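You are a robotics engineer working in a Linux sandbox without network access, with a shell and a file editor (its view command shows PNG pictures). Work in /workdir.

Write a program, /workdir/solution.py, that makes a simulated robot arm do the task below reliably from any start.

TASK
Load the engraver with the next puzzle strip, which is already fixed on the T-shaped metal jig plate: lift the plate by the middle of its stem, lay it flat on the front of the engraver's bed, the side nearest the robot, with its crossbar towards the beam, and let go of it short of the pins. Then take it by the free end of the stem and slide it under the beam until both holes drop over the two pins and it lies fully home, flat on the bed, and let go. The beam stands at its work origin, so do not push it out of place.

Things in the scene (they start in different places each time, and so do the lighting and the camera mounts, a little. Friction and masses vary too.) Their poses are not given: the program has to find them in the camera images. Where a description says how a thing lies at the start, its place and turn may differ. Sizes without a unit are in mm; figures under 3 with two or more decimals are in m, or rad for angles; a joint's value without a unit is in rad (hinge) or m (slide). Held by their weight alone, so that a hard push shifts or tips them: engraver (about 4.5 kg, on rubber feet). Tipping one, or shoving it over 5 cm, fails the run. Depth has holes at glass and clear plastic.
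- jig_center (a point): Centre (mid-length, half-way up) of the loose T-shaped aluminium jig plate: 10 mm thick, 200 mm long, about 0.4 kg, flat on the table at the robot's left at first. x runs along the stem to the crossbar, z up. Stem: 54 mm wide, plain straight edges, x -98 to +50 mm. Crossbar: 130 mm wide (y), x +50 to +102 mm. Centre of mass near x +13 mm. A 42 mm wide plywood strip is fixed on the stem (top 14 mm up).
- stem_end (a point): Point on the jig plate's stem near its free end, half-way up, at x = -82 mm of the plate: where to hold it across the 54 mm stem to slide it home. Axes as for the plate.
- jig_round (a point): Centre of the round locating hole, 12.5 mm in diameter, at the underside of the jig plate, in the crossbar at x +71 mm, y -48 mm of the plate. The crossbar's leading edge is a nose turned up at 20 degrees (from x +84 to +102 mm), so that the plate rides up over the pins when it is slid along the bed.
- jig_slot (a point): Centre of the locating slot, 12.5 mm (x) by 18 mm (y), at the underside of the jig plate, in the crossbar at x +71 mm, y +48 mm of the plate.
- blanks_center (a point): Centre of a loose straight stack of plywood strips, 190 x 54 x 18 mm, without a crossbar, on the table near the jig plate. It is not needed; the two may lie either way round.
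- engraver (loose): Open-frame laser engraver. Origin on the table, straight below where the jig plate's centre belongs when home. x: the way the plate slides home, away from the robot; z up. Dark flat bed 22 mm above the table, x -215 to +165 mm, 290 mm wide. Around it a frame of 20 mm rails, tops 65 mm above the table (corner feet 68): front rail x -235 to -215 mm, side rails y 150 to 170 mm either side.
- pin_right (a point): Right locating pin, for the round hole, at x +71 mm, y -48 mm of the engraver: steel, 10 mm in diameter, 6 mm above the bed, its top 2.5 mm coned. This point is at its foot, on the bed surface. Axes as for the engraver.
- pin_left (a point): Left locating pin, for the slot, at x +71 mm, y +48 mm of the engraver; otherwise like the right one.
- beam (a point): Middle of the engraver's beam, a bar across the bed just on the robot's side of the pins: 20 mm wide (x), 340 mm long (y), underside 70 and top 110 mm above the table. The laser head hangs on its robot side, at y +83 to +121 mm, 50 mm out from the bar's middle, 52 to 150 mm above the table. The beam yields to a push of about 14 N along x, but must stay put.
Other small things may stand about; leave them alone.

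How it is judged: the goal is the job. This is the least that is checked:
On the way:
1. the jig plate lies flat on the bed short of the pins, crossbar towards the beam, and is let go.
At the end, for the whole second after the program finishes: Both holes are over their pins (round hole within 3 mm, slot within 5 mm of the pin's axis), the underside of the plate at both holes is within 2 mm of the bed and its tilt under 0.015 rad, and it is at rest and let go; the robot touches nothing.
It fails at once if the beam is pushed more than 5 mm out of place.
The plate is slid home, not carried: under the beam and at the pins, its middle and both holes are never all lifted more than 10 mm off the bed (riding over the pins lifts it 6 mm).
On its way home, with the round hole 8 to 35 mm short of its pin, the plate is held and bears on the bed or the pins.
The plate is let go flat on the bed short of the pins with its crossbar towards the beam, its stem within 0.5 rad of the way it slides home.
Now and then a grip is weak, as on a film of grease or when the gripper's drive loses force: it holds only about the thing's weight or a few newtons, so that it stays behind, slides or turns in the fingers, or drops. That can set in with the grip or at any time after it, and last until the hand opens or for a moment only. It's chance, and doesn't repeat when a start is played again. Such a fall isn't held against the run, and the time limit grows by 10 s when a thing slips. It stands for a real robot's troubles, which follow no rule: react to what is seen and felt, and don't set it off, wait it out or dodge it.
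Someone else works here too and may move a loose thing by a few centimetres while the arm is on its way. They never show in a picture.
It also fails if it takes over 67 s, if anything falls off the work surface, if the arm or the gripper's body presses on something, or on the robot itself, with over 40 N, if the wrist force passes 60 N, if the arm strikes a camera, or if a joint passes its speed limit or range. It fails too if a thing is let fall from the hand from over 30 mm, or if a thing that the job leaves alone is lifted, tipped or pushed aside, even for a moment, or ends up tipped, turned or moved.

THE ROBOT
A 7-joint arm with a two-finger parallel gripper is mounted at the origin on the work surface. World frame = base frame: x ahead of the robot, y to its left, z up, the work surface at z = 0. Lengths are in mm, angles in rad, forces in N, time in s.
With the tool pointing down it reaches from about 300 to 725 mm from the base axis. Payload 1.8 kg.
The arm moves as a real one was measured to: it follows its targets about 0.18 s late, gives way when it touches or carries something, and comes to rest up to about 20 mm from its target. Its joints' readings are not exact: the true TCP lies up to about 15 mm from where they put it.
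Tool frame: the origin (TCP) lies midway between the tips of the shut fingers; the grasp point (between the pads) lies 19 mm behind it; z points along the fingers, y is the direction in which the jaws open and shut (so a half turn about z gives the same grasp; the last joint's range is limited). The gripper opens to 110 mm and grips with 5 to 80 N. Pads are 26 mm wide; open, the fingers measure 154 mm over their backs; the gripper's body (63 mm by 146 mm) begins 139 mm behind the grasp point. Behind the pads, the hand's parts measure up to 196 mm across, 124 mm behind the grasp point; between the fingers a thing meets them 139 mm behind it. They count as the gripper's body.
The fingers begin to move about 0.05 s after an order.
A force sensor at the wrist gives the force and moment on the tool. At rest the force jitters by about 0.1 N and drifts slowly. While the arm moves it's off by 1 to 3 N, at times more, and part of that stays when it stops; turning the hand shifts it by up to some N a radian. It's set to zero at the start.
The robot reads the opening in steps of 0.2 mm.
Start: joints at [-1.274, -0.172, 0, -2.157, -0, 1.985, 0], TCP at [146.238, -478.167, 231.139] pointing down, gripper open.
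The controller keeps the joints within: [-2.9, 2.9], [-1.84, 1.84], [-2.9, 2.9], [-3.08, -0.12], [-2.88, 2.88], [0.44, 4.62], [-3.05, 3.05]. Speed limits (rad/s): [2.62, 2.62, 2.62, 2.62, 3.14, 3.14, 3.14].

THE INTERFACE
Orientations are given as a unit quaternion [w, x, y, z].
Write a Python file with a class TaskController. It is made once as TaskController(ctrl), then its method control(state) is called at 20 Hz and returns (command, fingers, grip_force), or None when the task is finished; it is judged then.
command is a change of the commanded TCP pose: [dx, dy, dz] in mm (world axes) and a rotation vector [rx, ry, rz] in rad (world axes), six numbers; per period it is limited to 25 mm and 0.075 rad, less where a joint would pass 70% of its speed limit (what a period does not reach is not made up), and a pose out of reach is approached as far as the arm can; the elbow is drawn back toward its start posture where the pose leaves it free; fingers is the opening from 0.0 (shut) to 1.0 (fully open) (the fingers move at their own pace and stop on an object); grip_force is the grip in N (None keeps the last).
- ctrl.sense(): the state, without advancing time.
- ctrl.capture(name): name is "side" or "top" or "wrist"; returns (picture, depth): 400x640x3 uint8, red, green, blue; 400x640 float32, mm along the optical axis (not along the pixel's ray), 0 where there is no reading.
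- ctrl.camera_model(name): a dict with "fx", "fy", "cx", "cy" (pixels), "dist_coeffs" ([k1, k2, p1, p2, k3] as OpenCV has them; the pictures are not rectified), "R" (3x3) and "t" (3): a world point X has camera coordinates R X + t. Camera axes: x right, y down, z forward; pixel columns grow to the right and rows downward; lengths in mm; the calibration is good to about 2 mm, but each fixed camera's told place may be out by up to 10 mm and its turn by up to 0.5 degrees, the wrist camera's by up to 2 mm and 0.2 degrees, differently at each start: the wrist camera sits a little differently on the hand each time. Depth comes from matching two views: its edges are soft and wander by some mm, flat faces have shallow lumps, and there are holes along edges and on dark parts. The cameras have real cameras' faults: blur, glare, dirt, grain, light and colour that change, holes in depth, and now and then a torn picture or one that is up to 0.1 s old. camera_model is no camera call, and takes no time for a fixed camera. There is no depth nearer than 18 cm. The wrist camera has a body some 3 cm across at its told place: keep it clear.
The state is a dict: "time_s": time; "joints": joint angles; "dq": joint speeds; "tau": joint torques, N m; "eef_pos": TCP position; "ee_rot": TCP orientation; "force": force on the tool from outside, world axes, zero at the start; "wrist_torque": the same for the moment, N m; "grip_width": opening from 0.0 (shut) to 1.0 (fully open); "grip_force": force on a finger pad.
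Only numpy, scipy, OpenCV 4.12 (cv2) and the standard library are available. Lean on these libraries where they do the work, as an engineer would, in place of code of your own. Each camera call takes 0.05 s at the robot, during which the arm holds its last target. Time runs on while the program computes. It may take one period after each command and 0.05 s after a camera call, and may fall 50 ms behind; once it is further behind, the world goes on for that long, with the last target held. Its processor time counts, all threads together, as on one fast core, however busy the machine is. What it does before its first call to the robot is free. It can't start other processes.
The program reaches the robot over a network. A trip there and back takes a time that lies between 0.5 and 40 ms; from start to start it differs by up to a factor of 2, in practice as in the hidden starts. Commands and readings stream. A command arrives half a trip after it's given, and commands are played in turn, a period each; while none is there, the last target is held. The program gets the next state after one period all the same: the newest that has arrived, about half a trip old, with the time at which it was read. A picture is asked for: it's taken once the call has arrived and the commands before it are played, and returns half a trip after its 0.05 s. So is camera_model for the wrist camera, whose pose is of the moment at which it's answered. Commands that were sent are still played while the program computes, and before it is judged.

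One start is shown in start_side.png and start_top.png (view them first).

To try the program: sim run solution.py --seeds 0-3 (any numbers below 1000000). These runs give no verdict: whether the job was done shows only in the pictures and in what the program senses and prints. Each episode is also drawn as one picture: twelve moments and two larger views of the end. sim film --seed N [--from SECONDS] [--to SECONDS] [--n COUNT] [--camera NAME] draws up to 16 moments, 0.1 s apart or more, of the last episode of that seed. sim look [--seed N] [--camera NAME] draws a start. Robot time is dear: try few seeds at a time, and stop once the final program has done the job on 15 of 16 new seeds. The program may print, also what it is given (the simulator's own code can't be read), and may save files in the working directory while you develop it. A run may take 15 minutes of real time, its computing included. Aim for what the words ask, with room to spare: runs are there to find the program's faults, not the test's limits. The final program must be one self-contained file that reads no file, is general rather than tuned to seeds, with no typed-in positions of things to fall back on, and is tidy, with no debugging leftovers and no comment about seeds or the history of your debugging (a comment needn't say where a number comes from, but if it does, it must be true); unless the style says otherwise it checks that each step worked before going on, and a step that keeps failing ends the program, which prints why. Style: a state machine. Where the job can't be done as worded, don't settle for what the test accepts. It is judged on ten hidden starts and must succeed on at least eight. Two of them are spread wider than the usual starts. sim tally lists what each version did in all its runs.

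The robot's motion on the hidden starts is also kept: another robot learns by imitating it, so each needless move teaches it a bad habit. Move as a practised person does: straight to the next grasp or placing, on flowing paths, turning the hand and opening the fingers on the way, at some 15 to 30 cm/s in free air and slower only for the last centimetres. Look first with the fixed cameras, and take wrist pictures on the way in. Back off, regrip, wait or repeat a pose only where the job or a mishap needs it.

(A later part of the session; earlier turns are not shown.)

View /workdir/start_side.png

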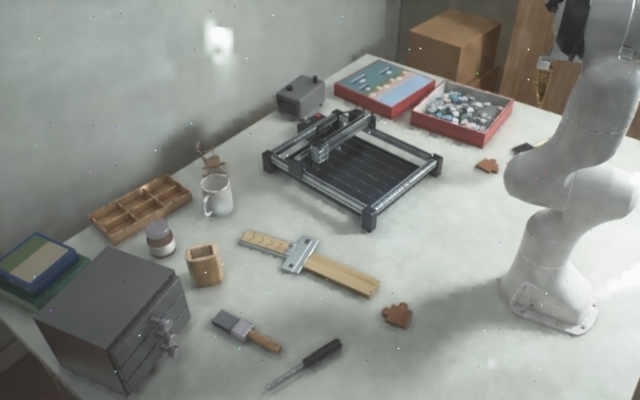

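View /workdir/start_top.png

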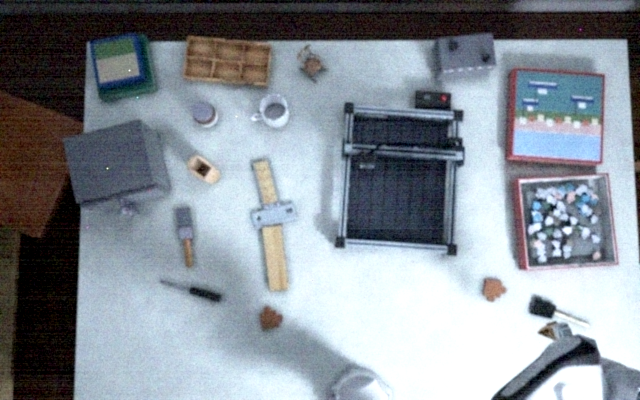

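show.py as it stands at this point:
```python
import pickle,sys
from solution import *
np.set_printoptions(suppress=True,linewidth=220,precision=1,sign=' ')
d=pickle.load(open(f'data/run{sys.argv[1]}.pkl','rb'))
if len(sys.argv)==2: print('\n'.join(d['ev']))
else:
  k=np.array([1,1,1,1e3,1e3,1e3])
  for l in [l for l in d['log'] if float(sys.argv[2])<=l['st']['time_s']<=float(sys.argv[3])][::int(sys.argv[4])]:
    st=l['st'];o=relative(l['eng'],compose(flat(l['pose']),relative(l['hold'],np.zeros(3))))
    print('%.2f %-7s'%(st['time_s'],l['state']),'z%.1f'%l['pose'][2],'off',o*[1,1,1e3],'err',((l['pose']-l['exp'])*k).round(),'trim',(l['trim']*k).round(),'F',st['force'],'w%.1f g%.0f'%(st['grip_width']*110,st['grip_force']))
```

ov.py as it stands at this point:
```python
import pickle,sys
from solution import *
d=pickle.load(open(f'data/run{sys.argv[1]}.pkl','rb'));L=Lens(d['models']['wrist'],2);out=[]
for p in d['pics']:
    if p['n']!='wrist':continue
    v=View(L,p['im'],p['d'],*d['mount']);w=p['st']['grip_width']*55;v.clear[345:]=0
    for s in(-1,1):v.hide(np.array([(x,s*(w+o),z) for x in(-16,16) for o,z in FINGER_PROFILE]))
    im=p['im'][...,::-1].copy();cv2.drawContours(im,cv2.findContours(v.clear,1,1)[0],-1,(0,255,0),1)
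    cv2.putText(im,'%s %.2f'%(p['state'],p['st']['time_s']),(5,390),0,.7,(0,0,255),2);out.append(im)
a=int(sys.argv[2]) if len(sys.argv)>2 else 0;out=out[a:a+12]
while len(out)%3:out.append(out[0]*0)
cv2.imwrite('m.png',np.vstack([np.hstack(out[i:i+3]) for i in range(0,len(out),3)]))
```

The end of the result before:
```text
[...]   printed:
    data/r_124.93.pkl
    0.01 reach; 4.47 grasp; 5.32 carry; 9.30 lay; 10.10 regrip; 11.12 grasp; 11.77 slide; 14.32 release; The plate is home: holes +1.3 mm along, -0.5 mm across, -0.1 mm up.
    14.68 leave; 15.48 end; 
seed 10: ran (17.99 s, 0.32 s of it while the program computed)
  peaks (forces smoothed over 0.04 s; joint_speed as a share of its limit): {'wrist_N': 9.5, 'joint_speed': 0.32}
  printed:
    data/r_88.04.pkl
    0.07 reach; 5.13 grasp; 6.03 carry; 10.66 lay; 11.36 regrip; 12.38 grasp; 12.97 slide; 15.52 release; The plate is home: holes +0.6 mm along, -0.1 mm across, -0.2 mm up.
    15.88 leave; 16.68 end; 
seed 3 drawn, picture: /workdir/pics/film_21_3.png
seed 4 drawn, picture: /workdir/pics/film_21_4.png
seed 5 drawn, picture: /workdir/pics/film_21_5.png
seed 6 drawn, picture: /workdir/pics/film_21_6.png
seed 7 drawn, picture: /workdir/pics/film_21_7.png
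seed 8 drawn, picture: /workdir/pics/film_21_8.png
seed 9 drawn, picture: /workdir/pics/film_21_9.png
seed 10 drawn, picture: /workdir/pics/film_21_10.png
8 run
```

```bash
cd /workdir; for s in 5 7; do python3 show.py $s | sed -n '/regrip/,$p' | grep -v near; done; python3 show.py 5 13 18 2;  python3 show.py 7 13 19 2; python3 ov.py 5 3; cp m.png m2.png; python3 ov.py 7 3
```

View /workdir/m2.png

```text
10.50 regrip
   fit bed [595.92 -55.15] -0.0672 n=28 from [ 0.1  -3.95  0.01]
   fit plate [504.41 -53.16] -0.0555 n=34 from [ 1.8  -0.07  0.04]
  ^ t=11.52 hand [427.79 -48.26  34.67  -0.06] skew [  3.2  -14.13 -12.75] hold [-82.   0.   0.] cpu 0.029
11.52 grasp
12.17 slide
   fit bed [595.93 -54.94] -0.0672 n=33 from [-0.   -0.21 -0.  ]
   fit plate [505.36 -54.22] -0.0300 n=26 from [ 3.33 -0.3  -0.05]
  ^ t=12.43 hand [421.28 -49.29  27.75  -0.05] skew [  3.1  -14.12 -13.65] hold [-86.25   1.81 -26.1 ] cpu 0.023
   fit bed [595.88 -55.83] -0.0645 n=25 from [-0.   0.9 -0. ]
   fit plate [552.48 -54.21] -0.0669 n=27 from [3.2  0.67 0.04]
  ^ t=13.15 hand [471.85 -47.16  28.01  -0.09] skew [  3.4  -15.36 -13.85] hold [-87.05   1.86 -22.  ] cpu 0.026
   fit bed [595.82 -56.6 ] -0.0697 n=34 from [-0.    0.77  0.01]
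   fit plate [568.02 -55.95] -0.0695 n=28 from [ 0.02  0.18 -0.04]
  ^ t=13.57 hand [483.92 -48.35  28.06  -0.09] skew [  3.57 -15.75 -13.7 ] hold [-87.03   1.84 -19.76] cpu 0.017
14.57 release
   fit bed [595.77 -57.46] -0.0696 n=18 from [-0.01  0.86 -0.  ]
   fit plate [603.14 -58.24] -0.0707 n=29 from [-0.11  0.12  0.  ]
  ^ t=14.93 hand [517.3  -49.96  26.32  -0.09] skew [  3.89 -17.   -14.04] hold [-87.03   1.84 -19.76] cpu 0.058
   fit bed [595.85 -56.27] -0.0468 n=18 from [-0.02 -1.19 -0.02]
   fit plate [603.35 -58.17] -0.0712 n=30 from [-0.2  -0.09  0.02]
  ^ t=15.05 hand [517.48 -49.97  26.64  -0.09] skew [  3.79 -16.73 -13.79] hold [-87.03   1.84 -19.76] cpu 0.052
   fit bed [595.82 -57.  ] -0.0617 n=18 from [-0.01  0.72  0.01]
   fit plate [603.28 -58.15] -0.0710 n=30 from [ 0.08 -0.01  0.04]
  ^ t=15.17 hand [517.52 -49.98  26.68  -0.09] skew [  3.79 -16.73 -13.79] hold [-82.   0.   0.] cpu 0.032
15.17 regrip
   fit bed [595.85 -56.43] -0.0441 n=15 from [-0.01 -0.57 -0.02]
   fit plate [603.21 -58.43] -0.0713 n=30 from [0.05 0.28 0.04]
  ^ t=15.73 hand [523.23 -50.29  32.24  -0.07] skew [  3.79 -17.61 -13.56] hold [-82.   0.   0.] cpu 0.022
15.73 grasp
16.33 slide
   fit bed [595.85 -56.7 ] -0.0520 n=19 from [-0.01  0.27  0.01]
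   fit plate [603.25 -57.92] -0.0706 n=21 from [-3.76 -2.4  -0.  ]
  ^ t=16.60 hand [520.77 -50.12  26.27  -0.07] skew [  3.75 -17.12 -13.9 ] hold [-82.73   1.96  -1.1 ] cpu 0.029
   fit bed [595.88 -55.94] -0.0581 n=20 from [ 0.01 -0.76  0.01]
   fit plate [599.74 -57.15] -0.0654 n=24 from [-5.91  0.23 -0.05]
  ^ t=17.27 hand [511.34 -49.72  33.53  -0.06] skew [  3.89 -15.65 -12.29] hold [-88.66   1.65   5.47] cpu 0.026
17.52 release
   fit bed [595.92 -55.26] -0.0495 n=20 from [-0.01 -0.68 -0.01]
   fit plate [595.16 -56.8 ] -0.0669 n=28 from [ 0.   -0.05  0.02]
  ^ t=17.88 hand [510.32 -49.54  33.57  -0.06] skew [  4.16 -15.65 -14.17] hold [-88.66   1.65   5.47] cpu 0.025
17.88 leave
18.68 end
10.12 regrip
   fit bed [657.73 -86.63] -0.1600 n=51 from [-1.56 -4.13 -0.  ]
   fit plate [566.37 -74.08] -0.1643 n=35 from [-3.74  1.99  0.02]
  ^ t=11.13 hand [487.06 -63.54  35.37  -0.17] skew [  4.59 -16.69 -10.77] hold [-82.   0.   0.] cpu 0.016
11.13 grasp
11.93 slide
   fit bed [657.65 -86.14] -0.1583 n=47 from [ 0.16 -0.48 -0.  ]
   fit plate [567.39 -73.05] -0.1740 n=26 from [ 4.15 -1.26 -0.  ]
  ^ t=12.20 hand [485.52 -58.69  29.12  -0.16] skew [  4.63 -16.46 -11.16] hold [-85.44   0.5   17.53] cpu 0.024
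   fit bed [657.62 -87.36] -0.1566 n=47 from [ 0.    1.22 -0.  ]
   fit plate [613.5 -83.4] -0.1629 n=26 from [ 3.89  0.59 -0.02]
  ^ t=12.92 hand [535.4  -68.64  29.51  -0.14] skew [  4.97 -18.26 -11.16] hold [-85.49   0.52  16.56] cpu 0.028
   fit bed [657.52 -87.96] -0.1588 n=47 from [-0.   0.6  0. ]
   fit plate [626.57 -82.66] -0.1566 n=27 from [ 1.38 -0.2  -0.  ]
  ^ t=13.33 hand [546.01 -69.42  28.53  -0.14] skew [  5.11 -18.79 -11.43] hold [-84.11   0.55  13.81] cpu 0.026
14.43 release
   fit bed [657.36 -89.01] -0.1567 n=25 from [ 0.    1.07 -0.  ]
   fit plate [625.92 -83.88] -0.1565 n=35 from [-0.59  1.29  0.02]
  ^ t=14.80 hand [586.14 -75.85  28.28  -0.15] skew [  5.47 -20.63 -11.2 ] hold [-84.11   0.55  13.81] cpu 0.049
   fit bed [657.35 -89.01] -0.1574 n=25 from [-0.    0.01  0.  ]
   fit plate [625.58 -83.83] -0.1571 n=35 from [-3.6  -0.63  0.04]
  ^ t=14.92 hand [586.65 -75.75  29.26  -0.15] skew [  5.52 -20.48 -10.94] hold [-84.11   0.55  13.81] cpu 0.039
   fit bed [657.35 -89.04] -0.1580 n=25 from [-0.    0.03  0.  ]
   fit plate [625.51 -83.79] -0.1582 n=36 from [ 0.07 -0.03 -0.02]
  ^ t=15.03 hand [586.98 -75.78  29.92  -0.15] skew [  5.52 -20.48 -10.94] hold [-82.   0.   0.] cpu 0.027
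15.03 regrip
   fit bed [657.52 -87.98] -0.1583 n=40 from [ 0.   -1.07  0.  ]
   fit plate [625.51 -82.66] -0.1572 n=34 from [-4.4   2.21  0.02]
  ^ t=15.81 hand [547.33 -69.16  35.52  -0.15] skew [  4.95 -18.98 -10.57] hold [-82.   0.   0.] cpu 0.025
15.81 grasp
16.56 slide
   fit bed [657.52 -88.  ] -0.1596 n=47 from [-0.    0.02  0.  ]
   fit plate [625.75 -82.46] -0.1571 n=26 from [ 3.75  1.49 -0.02]
  ^ t=16.82 hand [542.06 -68.6   29.63  -0.15] skew [  5.06 -18.92 -11.09] hold [-84.83   0.59   3.22] cpu 0.029
   fit bed [657.51 -88.02] -0.1595 n=47 from [-0.    0.02 -0.  ]
   fit plate [625.76 -82.48] -0.1572 n=26 from [ 3.94  0.62 -0.02]
  ^ t=16.99 hand [542.17 -68.63  29.57  -0.15] skew [  5.05 -18.89 -11.13] hold [-84.84   0.59   3.18] cpu 0.033
   fit bed [657.5  -88.11] -0.1585 n=45 from [ 0.    0.09 -0.  ]
   fit plate [626.01 -82.73] -0.1581 n=28 from [-1.34 -1.33 -0.06]
  ^ t=17.41 hand [552.36 -70.61  28.65  -0.16] skew [  5.14 -19.39 -11.35] hold [-78.28   0.54   3.03] cpu 0.036
18.31 release
   fit bed [657.32 -89.23] -0.1565 n=23 from [ 0.    1.14 -0.  ]
   fit plate [625.49 -84.41] -0.1561 n=35 from [-1.18  1.21  0.01]
  ^ t=18.68 hand [591.01 -78.41  28.68  -0.16] skew [  5.49 -21.12 -11.35] hold [-78.28   0.54   3.03] cpu 0.043
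   fit bed [657.33 -89.19] -0.1575 n=23 from [ 0.   -0.05  0.  ]
   fit plate [625.14 -84.33] -0.1568 n=34 from [-3.59 -0.65 -0.02]
  ^ t=18.79 hand [591.58 -78.47  29.8   -0.16] skew [  5.56 -20.88 -11.03] hold [-78.28   0.54   3.03] cpu 0.051
   fit bed [657.33 -89.15] -0.1562 n=23 from [-0.   -0.04 -0.  ]
   fit plate [625.19 -84.32] -0.1568 n=34 from [-4.   -0.64  0.02]
  ^ t=18.91 hand [591.94 -78.5   30.52  -0.16] skew [  5.56 -20.88 -11.03] hold [-82.   0.   0.] cpu 0.028
18.91 regrip
   fit bed [657.5  -88.07] -0.1586 n=40 from [ 0.   -1.09  0.  ]
   fit plate [625.53 -83.1 ] -0.1567 n=37 from [-4.72  2.07  0.02]
  ^ t=19.73 hand [547.   -71.13  35.89  -0.16] skew [  4.97 -19.14 -11.23] hold [-82.   0.   0.] cpu 0.026
19.73 grasp
20.43 slide
   fit bed [657.52 -87.94] -0.1583 n=47 from [-0.   -0.13 -0.  ]
   fit plate [625.37 -83.57] -0.1507 n=26 from [ 4.04  0.76 -0.03]
  ^ t=20.69 hand [541.56 -70.15  29.34  -0.16] skew [  5.03 -18.92 -11.26] hold [-84.86   0.59  -5.07] cpu 0.034
   fit bed [657.52 -87.94] -0.1587 n=47 from [ 0.   -0.01  0.  ]
   fit plate [625.36 -83.45] -0.1521 n=26 from [3.37 4.47 0.02]
  ^ t=20.87 hand [541.63 -69.7   29.31  -0.16] skew [  5.04 -19.03 -11.15] hold [-84.85   0.62  -6.51] cpu 0.019
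   fit bed [657.51 -88.03] -0.1574 n=45 from [ 0.    0.09 -0.  ]
   fit plate [631.54 -83.35] -0.1606 n=26 from [3.19 4.52 0.02]
  ^ t=21.28 hand [551.35 -69.68  29.6   -0.17] skew [  5.12 -19.11 -11.52] hold [-84.97   0.55  -6.49] cpu 0.026
22.23 release
   fit bed [657.34 -89.1 ] -0.1593 n=30 from [-0.    1.08  0.  ]
   fit plate [658.19 -89.27] -0.1603 n=31 from [-4.12 -0.63 -0.02]
  ^ t=22.60 hand [574.24 -75.02  29.41  -0.17] skew [  5.27 -20.66 -11.34] hold [-84.97   0.55  -6.49] cpu 0.031
22.60 leave
23.40 end
13.03 slide   z28.0 off [-40.9  -1.9   4.4] err [ 0. -2.  1. -4.  3.  3.] trim [ 0.  1. -4.  0.  0. -2.] F [-1.2 -0.5  1.2] w50.3 g22
13.20 slide   z28.0 off [-35.1  -1.5  -2.5] err [ 1. -2.  1. -4.  1.  4.] trim [ 0.  1. -4.  1. -0. -3.] F [-0.7  0.3  0.9] w51.0 g15
13.30 slide   z28.0 off [-32.1  -1.6  -2.5] err [ 1. -3.  1. -4.  0.  4.] trim [ 0.  2. -4.  2. -0. -4.] F [-1.1  0.1  1. ] w51.0 g15
13.40 slide   z28.0 off [-29.5  -1.7  -2.7] err [ 0. -2.  1. -4. -1.  3.] trim [ 0.  2. -4.  3. -0. -5.] F [-1.3  0.1  1.3] w51.0 g15
13.57 slide   z28.1 off [-25.2  -1.4   0.2] err [ 0. -2.  1. -4. -1. -1.] trim [ 0.  3. -4.  4.  0. -4.] F [-1.8 -0.1  2.3] w51.0 g15
13.67 slide   z28.1 off [-23.8  -1.5  -0. ] err [-1. -2.  1. -3.  2. -3.] trim [ 0.  3. -4.  4.  0. -4.] F [-2.  -0.3  1.4] w51.0 g15
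13.77 slide   z28.1 off [-22.1  -1.6  -0.8] err [-2. -2.  1. -3.  4. -4.] trim [ 0.  3. -5.  5. -1. -3.] F [-2.1 -0.2  2. ] w51.0 g15
13.87 slide   z28.2 off [-19.2  -1.7  -0.9] err [-2. -2.  1. -3.  4. -3.] trim [ 1.  4. -5.  5. -1. -3.] F [-2.4 -0.3  2.6] w51.0 g15
13.97 slide   z28.3 off [-15.8  -1.7  -0.9] err [-2. -2.  1. -3.  2. -2.] trim [ 1.  4. -5.  6. -2. -2.] F [-2.1 -0.1  3. ] w51.0 g15
14.07 slide   z28.4 off [-12.4  -1.8  -1.1] err [-2. -2.  1. -3.  1. -1.] trim [ 2.  4. -5.  6. -2. -2.] F [-2.6 -0.3  2.4] w51.0 g15
14.17 slide   z28.5 off [-9.1 -1.8 -1.9] err [-2. -1.  1. -2.  2. -2.] trim [ 2.  5. -5.  7. -3. -2.] F [-2.5 -0.   2.6] w51.0 g15
14.27 slide   z28.5 off [-4.3 -1.7 -2.1] err [-0. -1.  1. -2. -1. -2.] trim [ 2.  5. -6.  7. -2. -1.] F [-1.4 -0.3  2.2] w51.0 g15
14.37 slide   z28.5 off [ 0.7 -1.5 -1.7] err [ 2. -1.  1. -2. -4. -2.] trim [ 2.  5. -6.  8. -2. -1.] F [-1.1 -0.5  2.3] w51.0 g15
14.47 slide   z28.3 off [ 5.4 -1.1 -1. ] err [ 3. -1.  1. -2. -6. -1.] trim [ 2.  5. -6.  8. -1. -1.] F [-0.6 -0.4  1.7] w51.0 g15
14.57 release z28.2 off [ 7.3 -1.  -0.8] err [ 0.  0.  0.  0.  0.  0.] trim [ 1.  6. -6.  8. -0. -1.] F [-2.4 -0.3  3.8] w51.0 g15
14.67 release z28.2 off [ 7.3 -1.1 -0.8] err [ 0. -0. -0.  0.  6. -0.] trim [ 1.  6. -6.  8. -1. -1.] F [-2.9 -0.4  4.2] w51.0 g15
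14.77 release z28.1 off [ 7.3 -1.1 -0.9] err [-0. -0. -0.  0.  6. -0.] trim [ 1.  6. -6.  8. -2. -1.] F [-0.  -0.3  0.2] w56.0 g0
14.93 release z26.3 off [ 8.2  0.2 -0.3] err [ 1.  0. -2. -0. -3.  1.] trim [ 1.  6. -6.  8. -2. -1.] F [-0.3 -0.4  0.4] w84.6 g0
15.17 regrip  z26.7 off [  3.4  -0.1 -28. ] err [ 1.  0. -3. -0. -4.  1.] trim [ 1.  6. -5.  8. -1. -1.] F [-0.2 -0.3  0.1] w86.1 g0
15.27 regrip  z26.7 off [  3.5  -0.1 -28. ] err [ 1.  0. -4. -0. -4.  0.] trim [ 1.  5. -5.  8. -1. -1.] F [-0.4 -0.3 -0.1] w86.1 g0
15.37 regrip  z27.5 off [  4.2   0.1 -25.1] err [ 1.  0. -4. -0. -4.  1.] trim [ 0.  5. -4.  8.  0. -1.] F [-0.3 -0.3 -0.5] w86.1 g0
15.47 regrip  z29.9 off [  6.1   1.1 -16.6] err [ 2.  1. -2.  1. -2.  3.] trim [ 0.  5. -3.  8.  1. -2.] F [-0.6  0.1  0. ] w86.1 g0
15.57 regrip  z31.7 off [  8.4   1.4 -10.8] err [ 2.  2. -0.  3. -2.  1.] trim [-0.  5. -3.  8.  1. -2.] F [ 0.2 -0.4 -0.2] w86.1 g0
15.73 grasp   z32.2 off [  9.2   0.7 -27.5] err [ 2.  2.  0.  2. -3. -1.] trim [-1.  4. -3.  7.  2. -2.] F [ 0.2 -0.3  0. ] w86.1 g0
15.83 grasp   z32.2 off [  9.1   0.7 -27.6] err [ 2.  2.  0.  2. -3. -1.] trim [-1.  4. -3.  7.  2. -2.] F [-0.1 -0.4 -0.1] w86.1 g0
15.93 grasp   z31.2 off [  8.5   0.7 -27.6] err [ 1.  2.  0.  3. -2. -1.] trim [-1.  4. -3.  6.  3. -2.] F [-0.5 -0.4  0.6] w86.1 g0
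16.03 grasp   z28.2 off [  7.7   0.8 -27.5] err [ 0.  2. -0.  3. -1. -0.] trim [-1.  3. -3.  6.  3. -2.] F [-0.2 -0.1 -0.2] w86.1 g0
16.13 grasp   z26.3 off [  6.8   0.8 -27.4] err [-1.  3. -1.  4.  2. -0.] trim [-1.  3. -3.  5.  3. -1.] F [-0.3 -1.2  1. ] w81.1 g1
16.23 grasp   z26.3 off [  6.8   0.8 -27.5] err [-0.  3. -1.  4.  1. -0.] trim [-1.  2. -3.  4.  3. -1.] F [-1.7 -0.2  1.5] w50.3 g30
16.33 slide   z26.3 off [  7.5   0.7 -27.5] err [-1.  2. -1.  4.  1. -0.] trim [-1.  2. -3.  3.  2. -1.] F [-1.1 -1.2  1.5] w50.3 g30
16.43 slide   z26.3 off [  7.5   0.7 -27.5] err [-0.  2. -1.  4.  1. -0.] trim [-1.  1. -2.  3.  2. -1.] F [-0.8 -1.   1.4] w51.5 g16
16.60 slide   z26.3 off [  7.4  -0.8 -18.6] err [ 1.  2. -0.  3. -1. -1.] trim [-1.  1. -2.  2.  2. -1.] F [ 0.5 -0.3  2. ] w51.5 g16
16.70 slide   z26.3 off [  7.1  -0.8 -18.4] err [ 2.  2.  0.  3. -8. -2.] trim [-1.  0. -2.  1.  3. -1.] F [ 1.7 -0.3  0.9] w51.5 g16
16.80 slide   z26.3 off [  5.3  -0.7 -16.8] err [  5.   2.   0.   3. -14.  -3.] trim [-2. -0. -2.  1.  6. -0.] F [ 1.9 -0.4  1.5] w51.5 g16
16.90 slide   z26.8 off [  4.2  -0.5 -16.4] err [ 11.   1.   1.   2. -27.  -4.] trim [-4. -1. -3.  0. 11.  0.] F [ 6.9 -1.1 -2. ] w51.5 g15
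17.00 slide   z27.6 off [  3.9  -0.3 -15.7] err [ 19.   1.   2.   1. -43.  -5.] trim [-8. -1. -3.  0. 18.  1.] F [10.  -0.8 -2.1] w51.5 g15
17.10 slide   z29.5 off [  3.6  -0.1 -10.3] err [ 27.  -0.   4.  -0. -54.  -2.] trim [-13.  -1.  -4.   0.  29.   2.] F [13.1 -0.5 -3.2] w51.5 g15
17.27 slide   z33.5 off [ 3.9 -0.8 -4.9] err [ 30.  -1.   8.  -0. -50.  -2.] trim [-19.  -1.  -5.   0.  39.   2.] F [12.2 -0.3 -1.5] w50.5 g15
17.37 slide   z35.2 off [ 3.8 -0.7 -4.7] err [ 31.  -1.   9.  -0. -53.  -3.] trim [-25.  -0.  -7.   0.  49.   3.] F [12.5 -0.5 -2. ] w50.5 g15
17.47 slide   z35.1 off [ 3.5 -0.7 -4.7] err [ 31.  -1.   9.  -0. -53.  -4.] trim [-31.  -0.  -9.   0.  60.   4.] F [15.2 -0.7 -3. ] w50.5 g15
17.57 release z34.9 off [ 3.2 -0.7 -4.7] err [-0. -0. -0.  0.  0. -0.] trim [-1.  2. -3.  4.  2. -1.] F [17.1 -0.9 -3.2] w50.5 g15
17.67 release z35.0 off [ 4.2 -0.7 -4.7] err [ 1. -0.  0. -0. -4.  0.] trim [-1.  2. -3.  4.  3. -1.] F [ 9.4 -0.4 -1.9] w50.5 g15
17.77 release z33.4 off [ 3.  -0.6 -4.6] err [-0.  0. -2. -0. -4.  0.] trim [-1.  2. -3.  4.  4. -1.] F [-1.2  0.2 -1.8] w70.4 g0
17.93 leave   z33.9 off [  2.7  -1.4 -13.3] err [-1.  0. -1. -0. -2.  0.] trim [-1.  2. -2.  4.  4. -1.] F [-0.1 -0.6 -0.2] w85.6 g0
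13.02 slide   z29.5 off [-34.4  -0.5  -2.8] err [ 1. -2.  1. -4. -0. -2.] trim [ 1.  2. -3.  1. -3. -1.] F [-0.4  0.3  0.5] w51.5 g15
13.12 slide   z29.5 off [-31.9  -0.3  -2.5] err [-0. -1.  1. -4. -0. -2.] trim [ 1.  3. -3.  1. -3. -0.] F [-2.4  0.4  2.6] w51.5 g15
13.22 slide   z28.9 off [-28.9  -0.4  -2.8] err [-2. -0.  0. -3.  4. -3.] trim [ 1.  3. -4.  2. -3.  0.] F [-1.9  0.5  0.3] w51.0 g15
13.38 slide   z28.1 off [-27.5   0.2   2. ] err [-2. -0. -0. -3.  4. -3.] trim [ 2.  3. -4.  3. -4.  1.] F [-1.8  0.   0.2] w51.3 g15
13.48 slide   z27.5 off [-24.6   0.1   1.6] err [-2. -0. -1. -3.  4. -3.] trim [ 2.  3. -3.  3. -5.  1.] F [-1.7  0.3 -0. ] w51.3 g15
13.58 slide   z27.2 off [-21.4   0.    1.3] err [-2. -0. -1. -3.  4. -3.] trim [ 2.  3. -3.  4. -6.  2.] F [-1.5  0.3 -0.3] w51.5 g15
13.68 slide   z27.1 off [-17.6  -0.1   1.1] err [-2. -0. -1. -3.  4. -1.] trim [ 3.  3. -3.  4. -6.  2.] F [-1.9 -0.2 -0.1] w51.5 g15
13.78 slide   z27.2 off [-13.7  -0.2   0.7] err [-2. -0. -1. -3.  4.  0.] trim [ 3.  3. -2.  5. -7.  2.] F [-1.6  0.2 -0.1] w51.5 g15
13.88 slide   z27.3 off [-10.1  -0.4   0.2] err [-1. -0. -1. -3.  3.  0.] trim [ 3.  3. -2.  5. -8.  2.] F [-1.9  0.7 -0.3] w51.5 g15
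13.98 slide   z27.5 off [-6.6 -0.7 -0.8] err [-1. -1. -1. -3.  3. -1.] trim [ 3.  3. -2.  6. -8.  2.] F [-1.7  0.7 -0.5] w51.5 g15
14.08 slide   z27.7 off [-3.1 -0.9 -1.7] err [-1. -1. -1. -3.  2. -2.] trim [ 4.  3. -2.  6. -9.  2.] F [-1.8  0.6 -0.2] w51.3 g15
14.18 slide   z27.9 off [ 0.4 -1.  -2.1] err [-1. -1. -1. -3.  2. -2.] trim [ 4.  3. -2.  7. -9.  3.] F [-1.9  0.2  0.2] w51.3 g15
14.28 slide   z28.0 off [ 3.7 -1.1 -2.4] err [-0. -1. -1. -3.  1. -2.] trim [ 4.  4. -2.  8. -9.  3.] F [-1.9  0.6 -0.1] w51.3 g15
14.38 slide   z28.2 off [ 6.9 -1.2 -2.5] err [-0. -1. -0. -3.  1. -3.] trim [  4.   4.  -1.   8. -10.   4.] F [-1.5  0.4 -0.4] w51.3 g15
14.48 release z28.2 off [ 9.6 -1.3 -2.4] err [ 1. -0.  0. -0. -0.  0.] trim [  4.   4.  -1.   8. -10.   4.] F [-1.9  0.1 -0.4] w51.3 g15
14.58 release z28.2 off [11.1 -1.3 -2.4] err [ 3. -0. -0. -0. -1.  0.] trim [ 3.  4. -1.  8. -9.  4.] F [-1.3 -0.2  0. ] w51.3 g15
14.68 release z28.3 off [11.7 -0.6 -1.5] err [ 3.  0.  0. -0. -3.  1.] trim [ 3.  4. -1.  8. -9.  4.] F [-0.4  0.  -0.2] w71.2 g0
14.92 release z29.3 off [12.2  1.3 -1.9] err [ 4.  1. -0.  0. -5.  2.] trim [ 2.  4. -1.  8. -8.  3.] F [-0.1  0.2  0.2] w85.9 g0
15.08 regrip  z30.6 off [ 10.8   3.1  12.5] err [ 5.  1.  0. -0. -7.  2.] trim [ 1.  4. -1.  8. -7.  3.] F [-0.1  0.   0.4] w86.1 g0
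15.18 regrip  z31.3 off [ 10.6   3.1  12.5] err [ 5.  1.  0. -0. -8.  2.] trim [-0.  3. -1.  8. -6.  3.] F [ 0.9  0.1 -0.1] w86.1 g0
15.28 regrip  z31.3 off [  5.3   3.   12.5] err [ 4.  1. -1.  0. -7.  3.] trim [-1.  3. -1.  8. -4.  2.] F [ 1.3 -0.6  0.5] w86.1 g0
15.38 regrip  z30.4 off [-4.7  2.9 10.2] err [  3.   1.  -3.   1. -10.   3.] trim [-1.  3. -1.  8. -2.  1.] F [ 0.6  0.1  0.7] w86.1 g0
15.48 regrip  z30.2 off [-17.4   2.8   6.4] err [ 2.  2. -3.  2. -9.  3.] trim [-2.  3. -0.  8. -0.  1.] F [-1.   0.8 -0.7] w86.1 g0
15.58 regrip  z31.9 off [-26.7   2.7   4.2] err [ 2.  2. -2.  2. -7.  3.] trim [-2.  2.  0.  7.  1.  0.] F [-1.9  0.1 -0.9] w86.1 g0
15.68 regrip  z35.5 off [-29.4   2.7   4. ] err [ 3.  2.  2.  2. -9.  4.] trim [-3.  2.  0.  7.  3. -1.] F [-0.8  0.4 -0.2] w86.1 g0
15.86 grasp   z35.4 off [-30.3   1.5   4.3] err [ 2.  2.  2.  3. -6.  4.] trim [-3.  2. -0.  6.  4. -2.] F [-0.3  0.6  0.1] w86.1 g0
15.96 grasp   z35.2 off [-30.6   1.5   4.3] err [ 2.  2.  2.  3. -5.  4.] trim [-4.  1. -0.  6.  5. -2.] F [-0.   0.   0.5] w86.1 g0
16.06 grasp   z33.3 off [-32.4   1.4   4.3] err [ 0.  2.  2.  3. -2.  4.] trim [-4.  1. -1.  5.  6. -3.] F [-0.6 -0.3  0.3] w86.1 g0
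16.16 grasp   z30.6 off [-34.5   1.3   4.4] err [-2.  1.  1.  2.  3.  3.] trim [-4.  1. -1.  5.  5. -4.] F [-0.9  0.2 -0.2] w86.1 g0
16.26 grasp   z29.7 off [-35.1   1.3   4.4] err [-2.  1.  1.  2.  4.  3.] trim [-3.  1. -1.  4.  5. -5.] F [-0.   0.3 -0.2] w86.1 g0
16.36 grasp   z29.6 off [-35.1   1.3   4.4] err [-2.  1.  1.  2.  4.  3.] trim [-3.  0. -2.  4.  4. -5.] F [-0.2  0.3 -0.2] w66.2 g0
16.46 grasp   z29.6 off [-35.1   1.3   4.4] err [-2.  1.  1.  2.  4.  3.] trim [-2.  0. -2.  3.  3. -6.] F [-1.   0.1  0.1] w49.0 g30
16.56 slide   z29.6 off [-32.4   1.3   4.4] err [-2.  1.  1.  2.  4.  3.] trim [-2. -0. -2.  3.  2. -7.] F [-0.8  0.1  0.3] w48.8 g30
16.66 slide   z29.6 off [-32.4   1.3   4.4] err [-2.  1.  1.  2.  4.  3.] trim [-1. -0. -2.  2.  1. -7.] F [-0.4  0.1  0.2] w50.8 g15
16.82 slide   z29.6 off [-32.2   0.4   2.5] err [-3.  1.  1.  2.  4.  3.] trim [-1. -1. -2.  2.  0. -8.] F [-0.4  0.1 -0.2] w50.8 g15
16.99 slide   z29.6 off [-32.1   0.4   1.9] err [-3.  1.  0.  2.  4.  3.] trim [-0. -1. -2.  2. -1. -9.] F [-1.4  0.2  0.9] w50.8 g15
17.09 slide   z29.4 off [-31.6   0.4   1.8] err [-3.  1.  0.  2.  4.  3.] trim [ 1. -1. -2.  1. -2. -9.] F [-1.8  0.2  0.4] w51.0 g15
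17.19 slide   z29.1 off [-29.3   0.3   1.6] err [-3.  1. -0.  2.  3.  3.] trim [  1.  -1.  -2.   1.  -2. -10.] F [-1.8  0.2  0.5] w51.0 g15
17.29 slide   z28.7 off [-23.6   0.1   1. ] err [-2.  0. -0.  1.  4.  1.] trim [  2.  -2.  -2.   0.  -3. -10.] F [-1.4  0.4  0.5] w51.0 g15
17.46 slide   z28.5 off [-26.6   0.1  -0.2] err [-1.  0. -1.  1.  4.  1.] trim [  2.  -2.  -2.   0.  -4. -10.] F [-1.5  0.4 -0.5] w51.3 g15
17.56 slide   z28.4 off [-23.5  -0.1  -0.5] err [-1. -0. -1.  1.  4.  0.] trim [  2.  -2.  -2.  -0.  -5. -10.] F [-2.   1.  -0.5] w51.3 g15
17.66 slide   z28.6 off [-19.2  -0.3  -1.1] err [-1. -0. -1.  1.  5. -0.] trim [  2.  -1.  -2.  -0.  -6. -10.] F [-1.8  0.6 -0.4] w51.3 g15
17.76 slide   z28.8 off [-13.5  -0.9  -2. ] err [-1. -1. -0.  0.  4. -2.] trim [  3.  -1.  -2.  -0.  -7. -10.] F [-1.4  1.2 -0.1] w51.3 g15
17.86 slide   z28.7 off [-8.2 -1.3 -2.8] err [-1. -1. -0.  0.  3. -3.] trim [  3.  -1.  -2.  -0.  -7. -10.] F [-1.7  0.7 -0.5] w51.3 g15
17.96 slide   z28.4 off [-4.2 -1.4 -3.2] err [-1. -1. -1. -0.  2. -3.] trim [ 3. -1. -2. -0. -8. -9.] F [-0.9  0.5  0.1] w51.3 g15
18.06 slide   z28.4 off [-0.8 -1.5 -3.4] err [-1. -1. -1. -1.  1. -3.] trim [ 3. -1. -2. -0. -8. -8.] F [-1.5  0.6 -0.2] w51.3 g15
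18.16 slide   z28.5 off [ 2.6 -1.6 -3.6] err [-1. -1. -1. -1.  1. -4.] trim [ 3. -1. -1.  0. -8. -8.] F [-1.8  0.8 -0.3] w51.3 g15
18.26 slide   z28.7 off [ 5.9 -1.7 -3.9] err [-1. -1. -0. -1.  1. -4.] trim [ 3. -0. -1.  0. -9. -7.] F [-1.3  0.6 -0.1] w51.3 g15
18.36 release z28.8 off [ 8.8 -1.8 -4.1] err [ 1. -0.  0. -0. -0. -0.] trim [ 3. -0. -1.  0. -9. -7.] F [-2.1  0.5 -0.3] w51.3 g15
18.46 release z28.7 off [10.4 -1.8 -4.2] err [ 3. -1. -0. -0. -1. -0.] trim [ 3. -0. -1.  0. -9. -7.] F [-1.3  0.  -0.1] w51.3 g15
18.56 release z28.7 off [11.1 -1.8 -4.1] err [ 4. -1. -0. -1. -3. -0.] trim [ 2. -0. -1.  0. -8. -7.] F [-0.5  0.1  0. ] w70.9 g0
18.79 release z29.8 off [11.7 -0.7 -5.1] err [ 4. -1. -0. -1. -5. -0.] trim [ 1.  0. -1.  1. -7. -7.] F [-0.3  0.1 -0.3] w85.9 g0
18.96 regrip  z31.2 off [16.1  0.1 -3.5] err [ 5. -1.  0. -1. -8. -0.] trim [ 0.  0. -1.  1. -6. -7.] F [-0.4  0.1 -0.1] w86.1 g0
```

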